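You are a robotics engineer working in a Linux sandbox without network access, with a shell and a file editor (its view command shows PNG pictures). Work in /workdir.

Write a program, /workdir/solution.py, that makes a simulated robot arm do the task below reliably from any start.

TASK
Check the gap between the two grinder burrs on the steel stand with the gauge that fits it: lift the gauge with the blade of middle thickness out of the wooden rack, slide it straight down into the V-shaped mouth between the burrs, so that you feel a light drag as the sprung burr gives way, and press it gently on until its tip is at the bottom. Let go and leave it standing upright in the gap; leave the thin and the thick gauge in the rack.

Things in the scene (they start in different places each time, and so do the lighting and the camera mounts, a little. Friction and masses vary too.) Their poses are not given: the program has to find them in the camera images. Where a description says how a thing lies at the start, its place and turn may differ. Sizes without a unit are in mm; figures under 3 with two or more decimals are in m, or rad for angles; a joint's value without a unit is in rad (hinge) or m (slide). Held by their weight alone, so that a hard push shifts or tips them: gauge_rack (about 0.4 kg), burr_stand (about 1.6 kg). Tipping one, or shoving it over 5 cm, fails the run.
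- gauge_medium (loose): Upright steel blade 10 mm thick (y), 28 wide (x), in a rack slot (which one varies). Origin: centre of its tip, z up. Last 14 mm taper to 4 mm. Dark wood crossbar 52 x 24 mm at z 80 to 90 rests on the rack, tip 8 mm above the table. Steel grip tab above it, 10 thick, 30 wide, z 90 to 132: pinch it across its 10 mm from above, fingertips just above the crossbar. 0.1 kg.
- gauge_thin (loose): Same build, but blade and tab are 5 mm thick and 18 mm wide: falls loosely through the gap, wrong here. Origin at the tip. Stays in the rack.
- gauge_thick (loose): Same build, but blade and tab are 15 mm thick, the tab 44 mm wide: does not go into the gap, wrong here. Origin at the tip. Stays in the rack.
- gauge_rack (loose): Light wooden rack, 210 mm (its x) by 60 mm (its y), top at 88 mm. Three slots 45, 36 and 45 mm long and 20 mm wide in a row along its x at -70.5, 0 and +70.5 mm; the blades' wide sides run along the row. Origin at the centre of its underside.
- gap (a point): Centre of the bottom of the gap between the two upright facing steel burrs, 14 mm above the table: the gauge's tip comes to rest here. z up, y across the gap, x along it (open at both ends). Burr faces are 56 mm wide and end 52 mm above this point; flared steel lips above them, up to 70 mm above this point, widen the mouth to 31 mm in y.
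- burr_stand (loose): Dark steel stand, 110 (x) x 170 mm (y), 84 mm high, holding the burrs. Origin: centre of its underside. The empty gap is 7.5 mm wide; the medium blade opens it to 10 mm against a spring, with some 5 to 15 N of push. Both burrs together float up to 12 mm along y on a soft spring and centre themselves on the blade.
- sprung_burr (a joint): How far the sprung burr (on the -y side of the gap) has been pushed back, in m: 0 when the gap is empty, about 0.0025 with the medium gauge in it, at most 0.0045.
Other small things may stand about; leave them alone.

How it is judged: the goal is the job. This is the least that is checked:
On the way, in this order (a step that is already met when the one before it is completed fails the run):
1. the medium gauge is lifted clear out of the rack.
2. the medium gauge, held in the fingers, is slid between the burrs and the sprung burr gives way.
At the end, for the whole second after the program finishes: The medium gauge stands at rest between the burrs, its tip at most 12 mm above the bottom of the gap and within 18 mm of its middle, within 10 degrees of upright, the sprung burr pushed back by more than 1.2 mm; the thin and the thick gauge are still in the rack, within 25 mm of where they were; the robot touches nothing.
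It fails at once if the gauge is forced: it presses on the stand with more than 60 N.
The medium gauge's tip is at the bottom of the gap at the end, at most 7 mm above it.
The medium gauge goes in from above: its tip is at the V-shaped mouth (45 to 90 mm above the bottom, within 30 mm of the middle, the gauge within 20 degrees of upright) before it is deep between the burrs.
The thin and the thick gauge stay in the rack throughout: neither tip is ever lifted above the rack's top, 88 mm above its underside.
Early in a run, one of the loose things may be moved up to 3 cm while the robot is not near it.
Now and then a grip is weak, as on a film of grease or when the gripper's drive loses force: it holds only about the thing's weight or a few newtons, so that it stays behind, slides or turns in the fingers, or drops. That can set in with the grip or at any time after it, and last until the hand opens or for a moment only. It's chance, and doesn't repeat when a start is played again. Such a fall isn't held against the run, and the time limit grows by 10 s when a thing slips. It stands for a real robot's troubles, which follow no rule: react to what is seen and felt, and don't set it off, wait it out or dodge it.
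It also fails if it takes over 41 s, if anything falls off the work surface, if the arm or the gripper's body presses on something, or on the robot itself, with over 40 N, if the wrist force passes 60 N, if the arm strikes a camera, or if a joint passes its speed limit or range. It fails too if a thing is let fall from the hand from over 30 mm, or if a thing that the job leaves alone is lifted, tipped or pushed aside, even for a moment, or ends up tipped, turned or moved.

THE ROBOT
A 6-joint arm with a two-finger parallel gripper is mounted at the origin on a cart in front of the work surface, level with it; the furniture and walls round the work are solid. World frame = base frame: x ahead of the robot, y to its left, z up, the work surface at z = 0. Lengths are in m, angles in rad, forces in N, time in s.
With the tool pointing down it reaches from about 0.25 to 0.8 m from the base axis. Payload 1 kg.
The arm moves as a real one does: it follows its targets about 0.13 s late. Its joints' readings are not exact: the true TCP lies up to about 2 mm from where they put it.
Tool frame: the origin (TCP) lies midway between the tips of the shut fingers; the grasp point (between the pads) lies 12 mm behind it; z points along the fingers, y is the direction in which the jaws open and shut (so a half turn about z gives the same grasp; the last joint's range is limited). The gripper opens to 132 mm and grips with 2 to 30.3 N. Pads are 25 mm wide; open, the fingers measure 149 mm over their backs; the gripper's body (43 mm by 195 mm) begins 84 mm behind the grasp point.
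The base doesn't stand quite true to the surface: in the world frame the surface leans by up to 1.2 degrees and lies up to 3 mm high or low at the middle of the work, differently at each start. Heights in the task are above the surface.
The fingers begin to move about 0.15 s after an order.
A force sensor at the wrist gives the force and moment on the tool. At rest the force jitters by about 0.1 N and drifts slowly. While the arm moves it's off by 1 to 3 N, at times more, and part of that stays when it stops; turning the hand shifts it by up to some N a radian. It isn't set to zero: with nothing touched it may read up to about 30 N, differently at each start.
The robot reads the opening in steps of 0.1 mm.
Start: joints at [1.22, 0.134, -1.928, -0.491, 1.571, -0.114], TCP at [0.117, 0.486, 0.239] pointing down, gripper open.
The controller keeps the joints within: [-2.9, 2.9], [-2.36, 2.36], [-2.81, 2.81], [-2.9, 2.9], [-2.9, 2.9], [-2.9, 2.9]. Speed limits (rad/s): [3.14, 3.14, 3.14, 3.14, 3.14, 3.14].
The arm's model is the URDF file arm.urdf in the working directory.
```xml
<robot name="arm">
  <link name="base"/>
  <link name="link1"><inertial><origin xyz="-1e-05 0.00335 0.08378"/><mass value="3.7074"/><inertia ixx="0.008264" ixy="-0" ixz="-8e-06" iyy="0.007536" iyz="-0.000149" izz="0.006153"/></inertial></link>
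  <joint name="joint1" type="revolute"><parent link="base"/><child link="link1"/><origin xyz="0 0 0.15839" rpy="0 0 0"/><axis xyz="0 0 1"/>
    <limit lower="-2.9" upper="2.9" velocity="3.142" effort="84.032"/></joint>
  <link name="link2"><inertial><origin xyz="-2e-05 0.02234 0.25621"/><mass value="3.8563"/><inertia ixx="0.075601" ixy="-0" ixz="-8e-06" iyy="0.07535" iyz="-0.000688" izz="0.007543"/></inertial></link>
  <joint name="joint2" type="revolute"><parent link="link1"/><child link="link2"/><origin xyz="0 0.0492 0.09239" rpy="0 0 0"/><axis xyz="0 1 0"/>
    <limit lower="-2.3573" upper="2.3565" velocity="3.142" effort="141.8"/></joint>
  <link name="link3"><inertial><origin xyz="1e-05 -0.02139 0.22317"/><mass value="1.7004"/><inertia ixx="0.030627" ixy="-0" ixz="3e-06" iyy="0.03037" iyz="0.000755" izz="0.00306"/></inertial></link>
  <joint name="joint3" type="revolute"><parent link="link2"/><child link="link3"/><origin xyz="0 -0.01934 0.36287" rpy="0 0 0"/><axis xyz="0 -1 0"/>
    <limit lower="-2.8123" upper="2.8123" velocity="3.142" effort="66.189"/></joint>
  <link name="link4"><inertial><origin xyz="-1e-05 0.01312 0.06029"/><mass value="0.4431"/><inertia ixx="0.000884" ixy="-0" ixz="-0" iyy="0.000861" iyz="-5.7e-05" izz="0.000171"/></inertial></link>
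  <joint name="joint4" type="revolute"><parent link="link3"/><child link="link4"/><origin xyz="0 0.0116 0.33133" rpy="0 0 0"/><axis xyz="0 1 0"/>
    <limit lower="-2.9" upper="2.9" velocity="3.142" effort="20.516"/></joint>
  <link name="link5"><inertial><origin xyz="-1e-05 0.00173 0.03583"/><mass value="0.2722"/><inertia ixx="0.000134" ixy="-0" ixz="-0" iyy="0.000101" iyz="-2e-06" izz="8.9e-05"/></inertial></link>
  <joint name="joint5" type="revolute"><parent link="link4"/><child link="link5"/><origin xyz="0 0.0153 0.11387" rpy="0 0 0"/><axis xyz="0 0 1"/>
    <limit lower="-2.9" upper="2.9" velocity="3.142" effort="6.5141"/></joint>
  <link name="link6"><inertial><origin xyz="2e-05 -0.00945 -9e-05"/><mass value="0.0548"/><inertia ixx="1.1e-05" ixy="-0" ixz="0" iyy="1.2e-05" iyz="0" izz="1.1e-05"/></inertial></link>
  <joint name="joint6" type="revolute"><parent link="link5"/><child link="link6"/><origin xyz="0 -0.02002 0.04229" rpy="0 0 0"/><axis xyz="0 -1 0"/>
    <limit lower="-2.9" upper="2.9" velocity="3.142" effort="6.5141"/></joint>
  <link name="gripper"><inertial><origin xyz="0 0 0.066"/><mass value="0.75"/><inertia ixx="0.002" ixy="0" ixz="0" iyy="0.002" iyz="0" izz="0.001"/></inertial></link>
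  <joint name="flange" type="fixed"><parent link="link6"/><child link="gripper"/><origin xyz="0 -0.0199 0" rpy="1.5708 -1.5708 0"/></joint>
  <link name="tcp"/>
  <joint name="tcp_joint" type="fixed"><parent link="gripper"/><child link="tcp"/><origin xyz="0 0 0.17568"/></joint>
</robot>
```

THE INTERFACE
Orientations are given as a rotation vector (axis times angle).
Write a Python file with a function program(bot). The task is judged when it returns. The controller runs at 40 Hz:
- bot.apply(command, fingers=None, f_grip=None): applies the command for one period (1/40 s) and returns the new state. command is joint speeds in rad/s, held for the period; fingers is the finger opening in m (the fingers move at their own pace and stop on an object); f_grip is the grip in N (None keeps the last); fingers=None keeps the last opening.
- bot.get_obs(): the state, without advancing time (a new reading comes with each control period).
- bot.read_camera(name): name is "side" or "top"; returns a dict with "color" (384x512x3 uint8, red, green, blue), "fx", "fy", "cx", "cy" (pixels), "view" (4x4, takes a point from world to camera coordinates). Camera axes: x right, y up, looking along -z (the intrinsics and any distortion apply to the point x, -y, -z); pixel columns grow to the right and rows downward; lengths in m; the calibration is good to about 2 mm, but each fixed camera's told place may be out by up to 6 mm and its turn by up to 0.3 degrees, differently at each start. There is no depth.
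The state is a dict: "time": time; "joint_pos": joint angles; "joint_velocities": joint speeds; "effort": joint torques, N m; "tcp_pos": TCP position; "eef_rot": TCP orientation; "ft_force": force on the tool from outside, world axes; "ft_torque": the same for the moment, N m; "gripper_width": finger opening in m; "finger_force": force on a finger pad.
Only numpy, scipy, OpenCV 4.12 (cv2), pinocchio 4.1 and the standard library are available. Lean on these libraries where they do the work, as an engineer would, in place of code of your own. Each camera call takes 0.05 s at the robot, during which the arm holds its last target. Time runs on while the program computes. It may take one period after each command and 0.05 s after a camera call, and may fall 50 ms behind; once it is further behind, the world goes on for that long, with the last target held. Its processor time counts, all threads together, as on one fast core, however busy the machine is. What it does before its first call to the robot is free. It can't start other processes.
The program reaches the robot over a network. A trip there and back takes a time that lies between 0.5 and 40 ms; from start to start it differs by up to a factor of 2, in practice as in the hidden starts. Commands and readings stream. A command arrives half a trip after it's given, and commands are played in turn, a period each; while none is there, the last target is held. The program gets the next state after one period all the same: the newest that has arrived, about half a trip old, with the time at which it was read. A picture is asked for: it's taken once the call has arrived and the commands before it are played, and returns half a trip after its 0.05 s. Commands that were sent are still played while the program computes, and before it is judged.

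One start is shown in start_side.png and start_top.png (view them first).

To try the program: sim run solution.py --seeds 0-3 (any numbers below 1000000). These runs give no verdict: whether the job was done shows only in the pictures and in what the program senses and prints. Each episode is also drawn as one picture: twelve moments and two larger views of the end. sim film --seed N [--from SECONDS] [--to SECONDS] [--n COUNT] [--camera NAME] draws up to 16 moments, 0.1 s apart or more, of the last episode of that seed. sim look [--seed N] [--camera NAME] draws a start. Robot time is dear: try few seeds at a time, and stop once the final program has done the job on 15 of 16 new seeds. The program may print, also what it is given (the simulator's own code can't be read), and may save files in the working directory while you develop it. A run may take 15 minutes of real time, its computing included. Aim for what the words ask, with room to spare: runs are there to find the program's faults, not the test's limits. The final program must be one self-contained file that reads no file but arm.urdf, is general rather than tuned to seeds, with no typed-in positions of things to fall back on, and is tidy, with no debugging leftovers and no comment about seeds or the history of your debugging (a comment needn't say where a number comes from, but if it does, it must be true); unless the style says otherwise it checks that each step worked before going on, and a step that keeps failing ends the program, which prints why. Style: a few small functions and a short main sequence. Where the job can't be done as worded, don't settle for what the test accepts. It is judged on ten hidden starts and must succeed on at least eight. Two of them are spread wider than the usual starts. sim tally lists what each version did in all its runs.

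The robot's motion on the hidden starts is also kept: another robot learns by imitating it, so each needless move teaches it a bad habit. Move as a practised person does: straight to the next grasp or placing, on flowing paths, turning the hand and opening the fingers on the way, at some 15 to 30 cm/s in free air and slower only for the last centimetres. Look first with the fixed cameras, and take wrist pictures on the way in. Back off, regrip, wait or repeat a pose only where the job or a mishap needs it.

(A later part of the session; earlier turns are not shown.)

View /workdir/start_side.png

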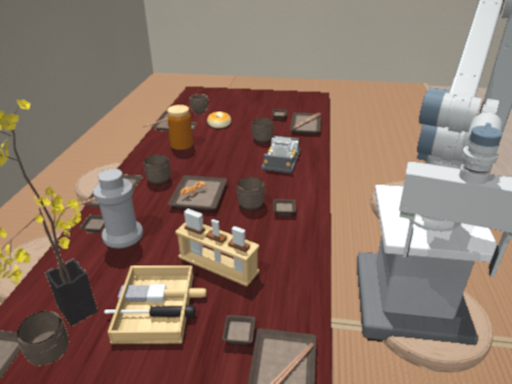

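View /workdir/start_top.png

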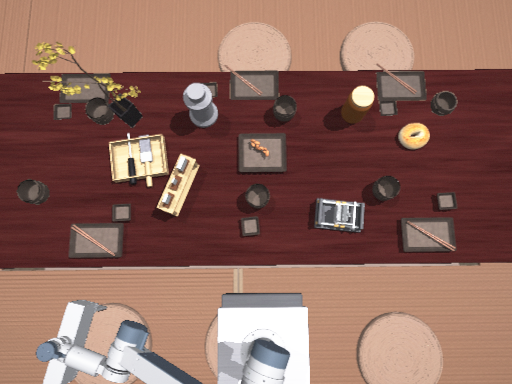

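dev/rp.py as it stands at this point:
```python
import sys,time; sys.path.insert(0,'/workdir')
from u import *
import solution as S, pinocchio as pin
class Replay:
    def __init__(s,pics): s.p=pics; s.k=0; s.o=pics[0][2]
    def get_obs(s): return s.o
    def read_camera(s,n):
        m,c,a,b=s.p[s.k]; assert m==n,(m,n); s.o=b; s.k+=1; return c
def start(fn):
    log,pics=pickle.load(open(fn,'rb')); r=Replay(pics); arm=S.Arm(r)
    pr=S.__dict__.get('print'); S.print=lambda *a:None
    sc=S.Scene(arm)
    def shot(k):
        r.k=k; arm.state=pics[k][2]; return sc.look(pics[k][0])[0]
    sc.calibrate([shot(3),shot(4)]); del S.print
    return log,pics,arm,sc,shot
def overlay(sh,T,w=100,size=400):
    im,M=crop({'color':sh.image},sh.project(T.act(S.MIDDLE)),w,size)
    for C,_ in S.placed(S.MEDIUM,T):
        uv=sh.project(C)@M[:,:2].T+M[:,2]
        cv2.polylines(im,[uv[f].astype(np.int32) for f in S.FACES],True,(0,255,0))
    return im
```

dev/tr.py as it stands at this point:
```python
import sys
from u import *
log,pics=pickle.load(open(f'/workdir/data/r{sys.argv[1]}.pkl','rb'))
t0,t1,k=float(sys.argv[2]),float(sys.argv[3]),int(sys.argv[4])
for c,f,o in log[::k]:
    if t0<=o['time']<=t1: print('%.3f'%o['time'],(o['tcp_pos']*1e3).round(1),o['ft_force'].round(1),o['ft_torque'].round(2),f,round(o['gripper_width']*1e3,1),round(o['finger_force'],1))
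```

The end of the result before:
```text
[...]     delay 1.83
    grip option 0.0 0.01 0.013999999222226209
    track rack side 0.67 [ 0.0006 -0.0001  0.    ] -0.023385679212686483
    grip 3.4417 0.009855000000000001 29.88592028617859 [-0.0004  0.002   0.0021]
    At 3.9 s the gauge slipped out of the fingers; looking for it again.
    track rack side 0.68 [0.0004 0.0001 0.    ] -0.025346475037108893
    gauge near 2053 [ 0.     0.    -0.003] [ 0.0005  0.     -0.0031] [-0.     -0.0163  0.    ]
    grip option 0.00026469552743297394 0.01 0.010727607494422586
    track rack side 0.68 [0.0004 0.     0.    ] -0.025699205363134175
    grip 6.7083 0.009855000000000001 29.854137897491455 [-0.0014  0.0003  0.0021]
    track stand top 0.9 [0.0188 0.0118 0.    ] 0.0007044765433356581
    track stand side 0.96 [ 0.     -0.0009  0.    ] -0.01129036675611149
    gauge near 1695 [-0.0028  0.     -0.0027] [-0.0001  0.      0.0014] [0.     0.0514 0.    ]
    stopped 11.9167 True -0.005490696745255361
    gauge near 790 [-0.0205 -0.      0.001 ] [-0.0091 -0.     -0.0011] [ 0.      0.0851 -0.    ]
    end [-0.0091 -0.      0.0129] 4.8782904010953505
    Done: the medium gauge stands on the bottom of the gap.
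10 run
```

```bash
cd /workdir/dev; cat > e3.py <<'E'
from rp import *
import glob
L=[]
for s in map(int,sys.argv[1:]):
    log,pics,arm,sc,shot=start(f'../data/d{s}.pkl')
    for sv in log[-1][:1]:
        sc.poses={k:pin.SE3(v) for k,v in sv['poses'].items()}; shots=[shot(sv['k']-2),shot(sv['k']-1)]
        print(s,end=' '); t=time.time()
        try: T=sc.fallen_gauge(shots,sv['near'])
        except S.Failure as e: print(e); T=S.pose(sv['near']*[1,1,0])
        print('   ',T.translation,T.rotation[2],round(time.time()-t,2))
        L+=[overlay(sh,T,90,400) for sh in shots]
cv2.imwrite('../z.png',grid(L,4))
E
OMP_NUM_THREADS=1 python e3.py 10 11 12 13 14 15 16 17 18; sed -i 's/^for c,f,o in log\[::k\]/for c,f,o in [l for l in log if type(l) is tuple][::k]/; s/data\/r{sys/data\/{sys/' tr.py; python tr.py d19 3.3 4.2 2;  python tr.py d19 4.2 7.2 6; python tr.py d19 8.8 12.5 3; python tr.py d18 5.8 8 2
```

View /workdir/z.png

```text
10 votes -1833.2078 -3479.583 1203.5695
    [0.5534 0.3294 0.0129] [-0.0125  0.0009  0.9999] 1.02
11 votes 4586.635 -3337.3667 4180.7314
    [0.5131 0.1555 0.0005] [0.     0.9925 0.1219] 0.55
12 votes 441.51715 39.63492 423.20633
    [ 0.4357 -0.1693  0.003 ] [0.     0.9925 0.1219] 0.56
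13 votes 2748.64 -2183.4688 3648.5488
    [ 0.667  -0.1552 -0.0049] [0.0225 0.5875 0.8089] 1.05
14 votes 2564.7744 -3375.4678 3141.3032
    [ 0.4956 -0.1063  0.0149] [ 0.9877 -0.0488  0.1484] 0.91
15 votes 5947.1436 -3324.5818 5496.4297
    [0.3873 0.1324 0.002 ] [0.     0.9925 0.1219] 0.63
16 votes 516.7201 2692.1545 2533.2358
    [ 0.5006 -0.1923  0.0626] [-0.0076  0.2438  0.9698] 0.91
17 votes 4292.909 -3076.0896 4291.1567
    [ 0.5885 -0.0466  0.0053] [0.     0.9925 0.1219] 0.62
18 votes 87.92885 778.2777 625.8883
    [ 0.4762 -0.0585  0.016 ] [-0.0103 -0.0091  0.9999] 0.86
3.417 [518.8 255.3 108.7] [-3.5 -9.3  9.6] [-0.07  0.16  0.15] 0.0 13.8 0.7
3.467 [518.8 255.4 108.7] [-3.4 -9.3  7.1] [0.05 0.17 0.14] 0.0 9.9 30.0
3.517 [518.8 255.4 108.7] [-2.8 -9.1  7.7] [0.09 0.11 0.15] 0.0 9.9 30.0
3.567 [518.8 255.3 108.7] [-2.3 -8.5  8.1] [0.13 0.06 0.14] 0.0 9.9 30.0
3.617 [517.8 254.9 108.8] [-2.5 -8.4  6.6] [0.11 0.13 0.12] 0.0 9.9 22.5
3.667 [517.  254.5 111.3] [-3.8 -8.6  6.8] [0.12 0.14 0.13] 0.0 10.0 5.1
3.717 [517.4 254.7 117.4] [-3.5 -8.8  7.6] [0.06 0.12 0.15] 0.0 10.0 3.8
3.767 [518.3 255.  125.8] [-3.2 -8.7  7.8] [0.07 0.1  0.14] 0.0 10.0 3.7
3.817 [518.9 255.2 135.2] [-2.8 -9.   7.6] [0.06 0.11 0.14] 0.0 10.0 3.7
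3.867 [519.2 255.3 145. ] [-2.9 -8.4  7.6] [0.11 0.12 0.12] 0.0 7.0 0.0
3.917 [519.5 255.4 155. ] [-3.  -9.   7.5] [0.11 0.1  0.16] 0.034185 2.4 0.0
3.967 [519.6 255.5 164.9] [-3.4 -8.   7.7] [0.1  0.11 0.13] 0.034185 0.8 0.0
4.017 [519.8 255.6 174.4] [-3.2 -8.2  9.2] [0.12 0.11 0.13] 0.034185 0.4 0.0
4.067 [520.  255.6 182.7] [-3.  -9.1  8.6] [0.1  0.12 0.16] 0.034185 2.2 0.0
4.117 [520.1 255.7 189.2] [-2.8 -8.9  8.6] [0.08 0.1  0.15] 0.034185 10.3 0.0
4.167 [520.  255.6 193.8] [-2.7 -8.4  9. ] [0.09 0.11 0.14] 0.034185 20.9 0.0
4.317 [518.9 255.2 203.4] [-3.3 -9.   8.3] [0.09 0.11 0.13] 0.034185 33.6 0.0
4.467 [519.1 255.3 225.5] [-3.2 -7.7  8.6] [0.09 0.12 0.15] 0.034185 34.2 0.0
4.617 [519.8 255.5 255.2] [-2.2 -8.1  9.1] [0.09 0.11 0.12] 0.034185 34.2 0.0
4.767 [520.  255.6 274.7] [-2.9 -8.9  9. ] [0.09 0.11 0.16] 0.034185 34.2 0.0
4.917 [518.7 255.1 275.6] [-3.  -9.1  8.7] [0.09 0.11 0.13] 0.034185 34.2 0.0
5.067 [518.3 254.9 275.4] [-2.8 -8.9  8.5] [0.1  0.12 0.13] 0.034185 34.2 0.0
5.325 [518.6 255.  275.9] [-2.7 -8.8  8.6] [0.09 0.12 0.15] 0.012 34.2 0.0
5.475 [520.3 255.5 271. ] [-2.6 -9.   9.9] [0.08 0.12 0.15] 0.012 33.3 0.0
5.625 [519.6 254.9 239.2] [-3.7 -9.3  7.9] [0.09 0.12 0.16] 0.04 13.6 0.0
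5.833 [517.8 253.6 192.5] [-3.5 -8.6  9.7] [0.09 0.12 0.14] 0.04 29.0 0.0
5.983 [517.7 253.3 164.8] [-3.3 -8.4  8.5] [0.1  0.13 0.13] 0.04 39.6 0.0
6.133 [517.7 253.3 144. ] [-2.6 -9.4  7.8] [0.1  0.14 0.17] 0.04 40.0 0.0
6.283 [518.3 253.5 127.1] [-3.1 -9.1  8.1] [0.09 0.12 0.16] 0.04 40.0 0.0
6.433 [518.  253.4 111.2] [-2.9 -9.   8.5] [0.08 0.13 0.16] 0.0 40.0 0.0
6.683 [518.5 253.6 105.5] [-1.9 -9.6  8.1] [0.22 0.03 0.14] 0.0 13.8 1.0
6.833 [518.6 253.4 105.5] [-2.4 -8.3  8.6] [0.13 0.06 0.14] 0.0 9.9 29.9
6.983 [516.1 252.4 113.2] [-2.2 -9.1  6.3] [0.09 0.14 0.14] 0.0 9.9 26.9
7.133 [518.  253.1 140.5] [-3.4 -8.5  7.8] [0.08 0.11 0.14] 0.0 9.9 26.9
8.833 [532.9 -79.8 256.9] [-3.2 -9.7  7.4] [0.12 0.1  0.15] 0.0 9.9 26.9
8.908 [ 533.6 -100.5  254.7] [-2.7 -8.4  6.8] [0.12 0.12 0.13] 0.0 9.9 26.9
8.983 [ 534.6 -121.3  252.4] [-4.3 -9.3  7.2] [0.11 0.09 0.14] 0.0 9.9 26.9
9.058 [ 535.6 -142.   249.6] [-4.  -9.3  7.3] [0.12 0.09 0.12] 0.0 9.9 26.9
9.133 [ 536.6 -162.6  246.1] [-3.6 -8.6  7.3] [0.13 0.09 0.16] 0.0 9.9 26.9
9.208 [ 537.6 -183.   241.6] [-3.4 -9.   8.1] [0.11 0.1  0.13] 0.0 9.9 26.9
9.392 [ 538.5 -215.1  229.5] [-2.5 -8.7  7.5] [0.16 0.11 0.13] 0.0 9.9 26.9
9.467 [ 539.8 -223.   224.8] [-2.4 -8.7  8.2] [0.14 0.06 0.14] 0.0 9.9 26.9
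9.542 [ 540.3 -231.6  215.5] [-2.6 -9.7  7.5] [0.08 0.09 0.14] 0.0 9.9 26.9
9.617 [ 540.4 -237.3  205. ] [-2.4 -9.8  6.9] [0.07 0.08 0.15] 0.0 9.9 26.9
9.692 [ 539.7 -239.   195.1] [-2.8 -8.9  6.9] [0.09 0.08 0.14] 0.0 9.9 26.9
9.767 [ 539.1 -239.   187.2] [-3.1 -9.   7.3] [0.12 0.09 0.14] 0.0 9.9 26.9
9.842 [ 538.8 -238.8  181.4] [-3.1 -9.   7.7] [0.14 0.09 0.15] 0.0 9.9 26.9
9.917 [ 538.8 -238.8  177.1] [-2.7 -9.3  7. ] [0.13 0.1  0.13] 0.0 9.9 26.9
9.992 [ 538.9 -238.8  173.3] [-3.  -9.2  6.8] [0.13 0.1  0.13] 0.0 9.9 26.9
10.067 [ 538.8 -238.9  169.5] [-3.  -8.9  6.9] [0.12 0.1  0.15] 0.0 9.9 26.9
10.142 [ 538.6 -239.   165.5] [-3.7 -9.5  7.6] [0.12 0.08 0.14] 0.0 9.9 26.9
10.217 [ 538.4 -239.1  161.6] [-3.5 -9.4  7.7] [0.12 0.1  0.14] 0.0 9.9 26.9
10.292 [ 538.4 -239.3  158. ] [-3.2 -9.3  7.4] [0.14 0.06 0.15] 0.0 9.9 26.9
10.367 [ 538.3 -239.2  154.1] [-3.2 -9.2  7.6] [0.12 0.1  0.15] 0.0 9.9 26.9
10.442 [ 538.2 -239.2  150.3] [-2.9 -9.7  8. ] [0.03 0.12 0.14] 0.0 9.9 26.9
10.517 [ 538.9 -239.6  147.6] [-3.2 -9.1 11.1] [0.04 0.11 0.15] 0.0 9.9 26.9
10.592 [ 539.2 -239.7  144.5] [-3.2 -9.3 11.6] [0.06 0.14 0.14] 0.0 9.9 30.0
10.667 [ 538.9 -239.6  140.5] [-3.3 -9.4  9.3] [0.02 0.04 0.13] 0.0 9.9 30.0
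10.742 [ 538.2 -239.2  135.7] [-3.  -9.3  8.9] [0.04 0.06 0.13] 0.0 9.9 30.0
10.817 [ 538.  -239.   131.6] [-3.4 -8.7  9. ] [0.09 0.1  0.12] 0.0 9.9 30.0
10.892 [ 538.  -239.   127.9] [-3.1 -9.   9.5] [0.13 0.11 0.14] 0.0 9.9 30.0
10.967 [ 538.1 -239.1  124.4] [-3.4 -9.9  9.5] [0.17 0.1  0.13] 0.0 9.9 30.0
11.042 [ 538.2 -239.1  120.9] [-2.8 -9.4  9.4] [0.18 0.07 0.12] 0.0 9.9 30.0
11.117 [ 538.2 -239.1  117.5] [-3.6 -9.6  9.4] [0.2  0.09 0.14] 0.0 9.9 30.0
11.192 [ 538.3 -239.2  114.9] [-3.1 -9.2  9.5] [0.23 0.09 0.12] 0.0 9.9 30.0
11.267 [ 538.5 -239.3  113.2] [-3.4 -9.1  9.5] [0.24 0.16 0.12] 0.0 9.9 30.0
11.342 [ 538.7 -239.4  112.2] [-3.2 -8.9  9.2] [0.28 0.19 0.13] 0.0 9.9 30.0
11.417 [ 538.9 -239.5  111.3] [-3.2 -9.1  9.4] [0.26 0.17 0.12] 0.0 9.9 30.0
11.492 [ 539.  -239.6  110.4] [-3.5 -9.2  9.4] [0.26 0.13 0.12] 0.0 9.9 30.0
11.567 [ 539.1 -239.7  109.3] [-3.2 -9.4  9.6] [0.28 0.08 0.13] 0.0 9.9 30.0
11.642 [ 539.1 -239.7  108.2] [-2.9 -9.3  9.3] [0.26 0.07 0.11] 0.0 9.9 30.0
11.717 [ 539.1 -239.7  107. ] [-3.2 -9.2  9.4] [0.25 0.05 0.13] 0.0 9.9 30.0
11.792 [ 539.1 -239.6  105.9] [-2.6 -9.5  9.3] [0.25 0.04 0.13] 0.0 9.9 30.0
11.867 [ 539.1 -239.6  104.7] [-3.1 -9.5  9.6] [0.25 0.07 0.12] 0.0 9.9 30.0
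11.942 [ 539.6 -239.9  104.5] [-6.4 -8.2 17.6] [0.62 0.86 0.14] 0.04 9.9 30.0
12.017 [ 539.7 -240.   104.5] [-6.2 -8.2 16.7] [0.58 0.85 0.13] 0.04 9.9 30.0
12.092 [ 539.5 -240.   104.3] [ -3.4 -10.    8.7] [0.02 0.12 0.13] 0.04 11.6 0.0
12.167 [ 539.5 -239.9  104.2] [-3.2 -9.   7.9] [0.13 0.11 0.15] 0.04 24.8 0.0
12.242 [ 539.2 -239.7  104.1] [-2.5 -9.4  8.4] [0.12 0.1  0.13] 0.04 36.6 0.0
12.317 [ 537.9 -239.   106.1] [-3.1 -8.9  7.5] [0.14 0.11 0.13] 0.04 39.3 0.0
12.392 [ 538.6 -239.4  115. ] [-3.6 -9.1  7.9] [0.13 0.09 0.15] 0.04 39.8 0.0
12.467 [ 539.7 -240.   128.4] [-3.2 -9.2  8.3] [0.11 0.09 0.15] 0.04 40.0 0.0
5.808 [479.4 -58.2 213.2] [-2.5 -7.1 -0.7] [-0.03  0.02  0.18] 0.0 9.9 30.0
5.858 [478.9 -59.4 209.3] [-2.7 -6.9 -0.2] [-0.02  0.02  0.18] 0.0 9.9 30.0
5.908 [479.  -59.9 205.5] [-2.7 -6.4 -0.4] [0.   0.   0.18] 0.0 9.9 30.0
5.958 [479.  -60.1 201.3] [-2.2 -6.4  0.1] [-0.   -0.    0.18] 0.0 9.9 30.0
6.008 [478.8 -60.  196.8] [-2.1 -6.3 -0.5] [-0.01 -0.    0.18] 0.012 9.9 30.0
6.058 [478.4 -59.9 192.5] [-2.5 -6.3 -0.8] [0.02 0.02 0.18] 0.012 9.9 30.0
6.108 [478.2 -59.9 188.8] [-2.5 -6.6 -0.8] [0.02 0.01 0.18] 0.012 9.9 30.0
6.158 [478.3 -59.9 185.9] [-2.7 -6.8  0.5] [-0.   -0.    0.17] 0.012 10.7 0.0
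6.208 [478.6 -60.  183.7] [-2.4 -6.4  0.1] [0.   0.01 0.17] 0.012 11.6 0.0
6.258 [478.8 -60.1 181.4] [-2.7 -6.5  0.3] [-0.    0.03  0.18] 0.012 11.9 0.0
6.308 [478.9 -60.2 179.1] [-2.7 -6.5  0.8] [0.04 0.01 0.16] 0.0 11.9 0.0
6.358 [478.8 -60.3 176.6] [-3.  -6.8  0.5] [0.   0.   0.18] 0.0 12.0 0.0
6.408 [478.7 -60.4 174. ] [-2.9 -6.9  0.8] [0.03 0.01 0.18] 0.0 12.0 0.0
6.458 [478.6 -60.4 171.5] [-3.1 -6.3  2.5] [0.1  0.08 0.18] 0.0 10.3 2.2
6.508 [479.  -60.8 169.6] [-2.8 -5.2  4.1] [0.47 0.09 0.17] 0.0 9.9 29.9
6.558 [479.3 -60.9 167.5] [-2.4 -7.7  3.3] [-0.24  0.13  0.2 ] 0.0 9.9 29.9
6.608 [479.  -60.8 164.8] [-1.8 -6.5  2.1] [ 0.08 -0.1   0.21] 0.0 9.9 29.9
6.658 [478.7 -60.7 161.9] [-1.9 -7.6  2.6] [-0.12 -0.02  0.19] 0.0 9.9 29.9
6.708 [478.5 -60.7 159.2] [-2.5 -6.5  2.5] [ 0.05 -0.04  0.22] 0.0 9.9 29.9
6.758 [478.3 -60.6 156.6] [-2.7 -7.   2. ] [-0.  -0.   0.2] 0.0 9.9 29.9
6.808 [478.3 -60.6 154.1] [-2.3 -6.3  2.1] [0.01 0.01 0.19] 0.0 9.9 29.9
6.858 [478.3 -60.6 151.6] [-2.5 -7.   2. ] [0.01 0.   0.2 ] 0.0 9.9 29.9
6.908 [478.3 -60.6 149.2] [-2.4 -6.8  1.6] [ 0.03 -0.01  0.2 ] 0.0 9.9 29.9
6.958 [478.3 -60.6 146.8] [-2.9 -7.3  2.2] [0.06 0.01 0.2 ] 0.0 9.9 29.9
7.008 [478.3 -60.5 144.3] [-2.8 -7.1  2.3] [ 0.1  -0.01  0.2 ] 0.0 9.9 29.9
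7.058 [478.3 -60.5 141.9] [-2.6 -6.9  1.9] [0.09 0.   0.21] 0.0 9.9 29.9
7.108 [478.3 -60.5 139.4] [-2.5 -7.1  2. ] [ 0.1  -0.    0.22] 0.0 9.9 29.9
7.158 [478.3 -60.5 137. ] [-2.8 -6.6  2.4] [0.13 0.01 0.22] 0.0 9.9 29.9
7.208 [478.3 -60.5 134.6] [-2.8 -6.9  2.5] [ 0.13 -0.02  0.21] 0.0 9.9 29.9
7.258 [478.3 -60.5 132.1] [-3.1 -8.3  2.6] [-0.03  0.05  0.22] 0.0 9.9 29.9
7.308 [478.6 -60.5 129.9] [-7.3 -7.6 17.5] [0.07 0.83 0.21] 0.0 9.9 30.0
7.358 [480.3 -61.  129.8] [-7.4 -7.9 21.2] [-0.12  1.47  0.24] 0.04 9.9 30.0
7.408 [480.3 -61.  129.8] [-7.9 -7.9 20.3] [-0.12  1.47  0.24] 0.04 9.9 30.0
7.458 [480.3 -61.  129.8] [-8.  -7.9 20.3] [-0.14  1.44  0.23] 0.04 9.9 30.0
7.508 [479.  -60.6 128.6] [-2.2 -7.1  1.1] [-0.01  0.    0.2 ] 0.04 15.1 0.0
7.558 [478.5 -60.5 128.3] [-2.2 -6.9  0.6] [-0.   -0.01  0.18] 0.049574999999999994 24.8 0.0
7.608 [478.5 -60.5 128.2] [-2.4 -6.6  0.5] [0.01 0.01 0.18] 0.049574999999999994 34.3 0.0
7.658 [478.4 -60.5 128.2] [-2.5 -6.7  0.4] [0.02 0.02 0.16] 0.049574999999999994 38.1 0.0
7.708 [478.4 -60.5 128.2] [-2.6 -6.7  0.4] [0.01 0.02 0.17] 0.049574999999999994 41.0 0.0
7.758 [478.4 -60.5 128.2] [-2.6 -6.9  0.5] [0.   0.02 0.18] 0.049574999999999994 46.4 0.0
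7.808 [478.5 -60.5 128.2] [-2.6 -6.8  0.6] [ 0.  -0.   0.2] 0.049574999999999994 48.5 0.0
7.858 [478.2 -60.4 128.4] [-2.  -6.9  0.7] [-0.01 -0.01  0.17] 0.049574999999999994 49.1 0.0
7.908 [477.1 -60.1 129.4] [-2.3 -7.2 -0.2] [0.02 0.01 0.16] 0.049574999999999994 49.4 0.0
7.958 [476.8 -60.1 133. ] [-2.9 -7.2 -0.6] [0.02 0.03 0.19] 0.049574999999999994 49.5 0.0
```

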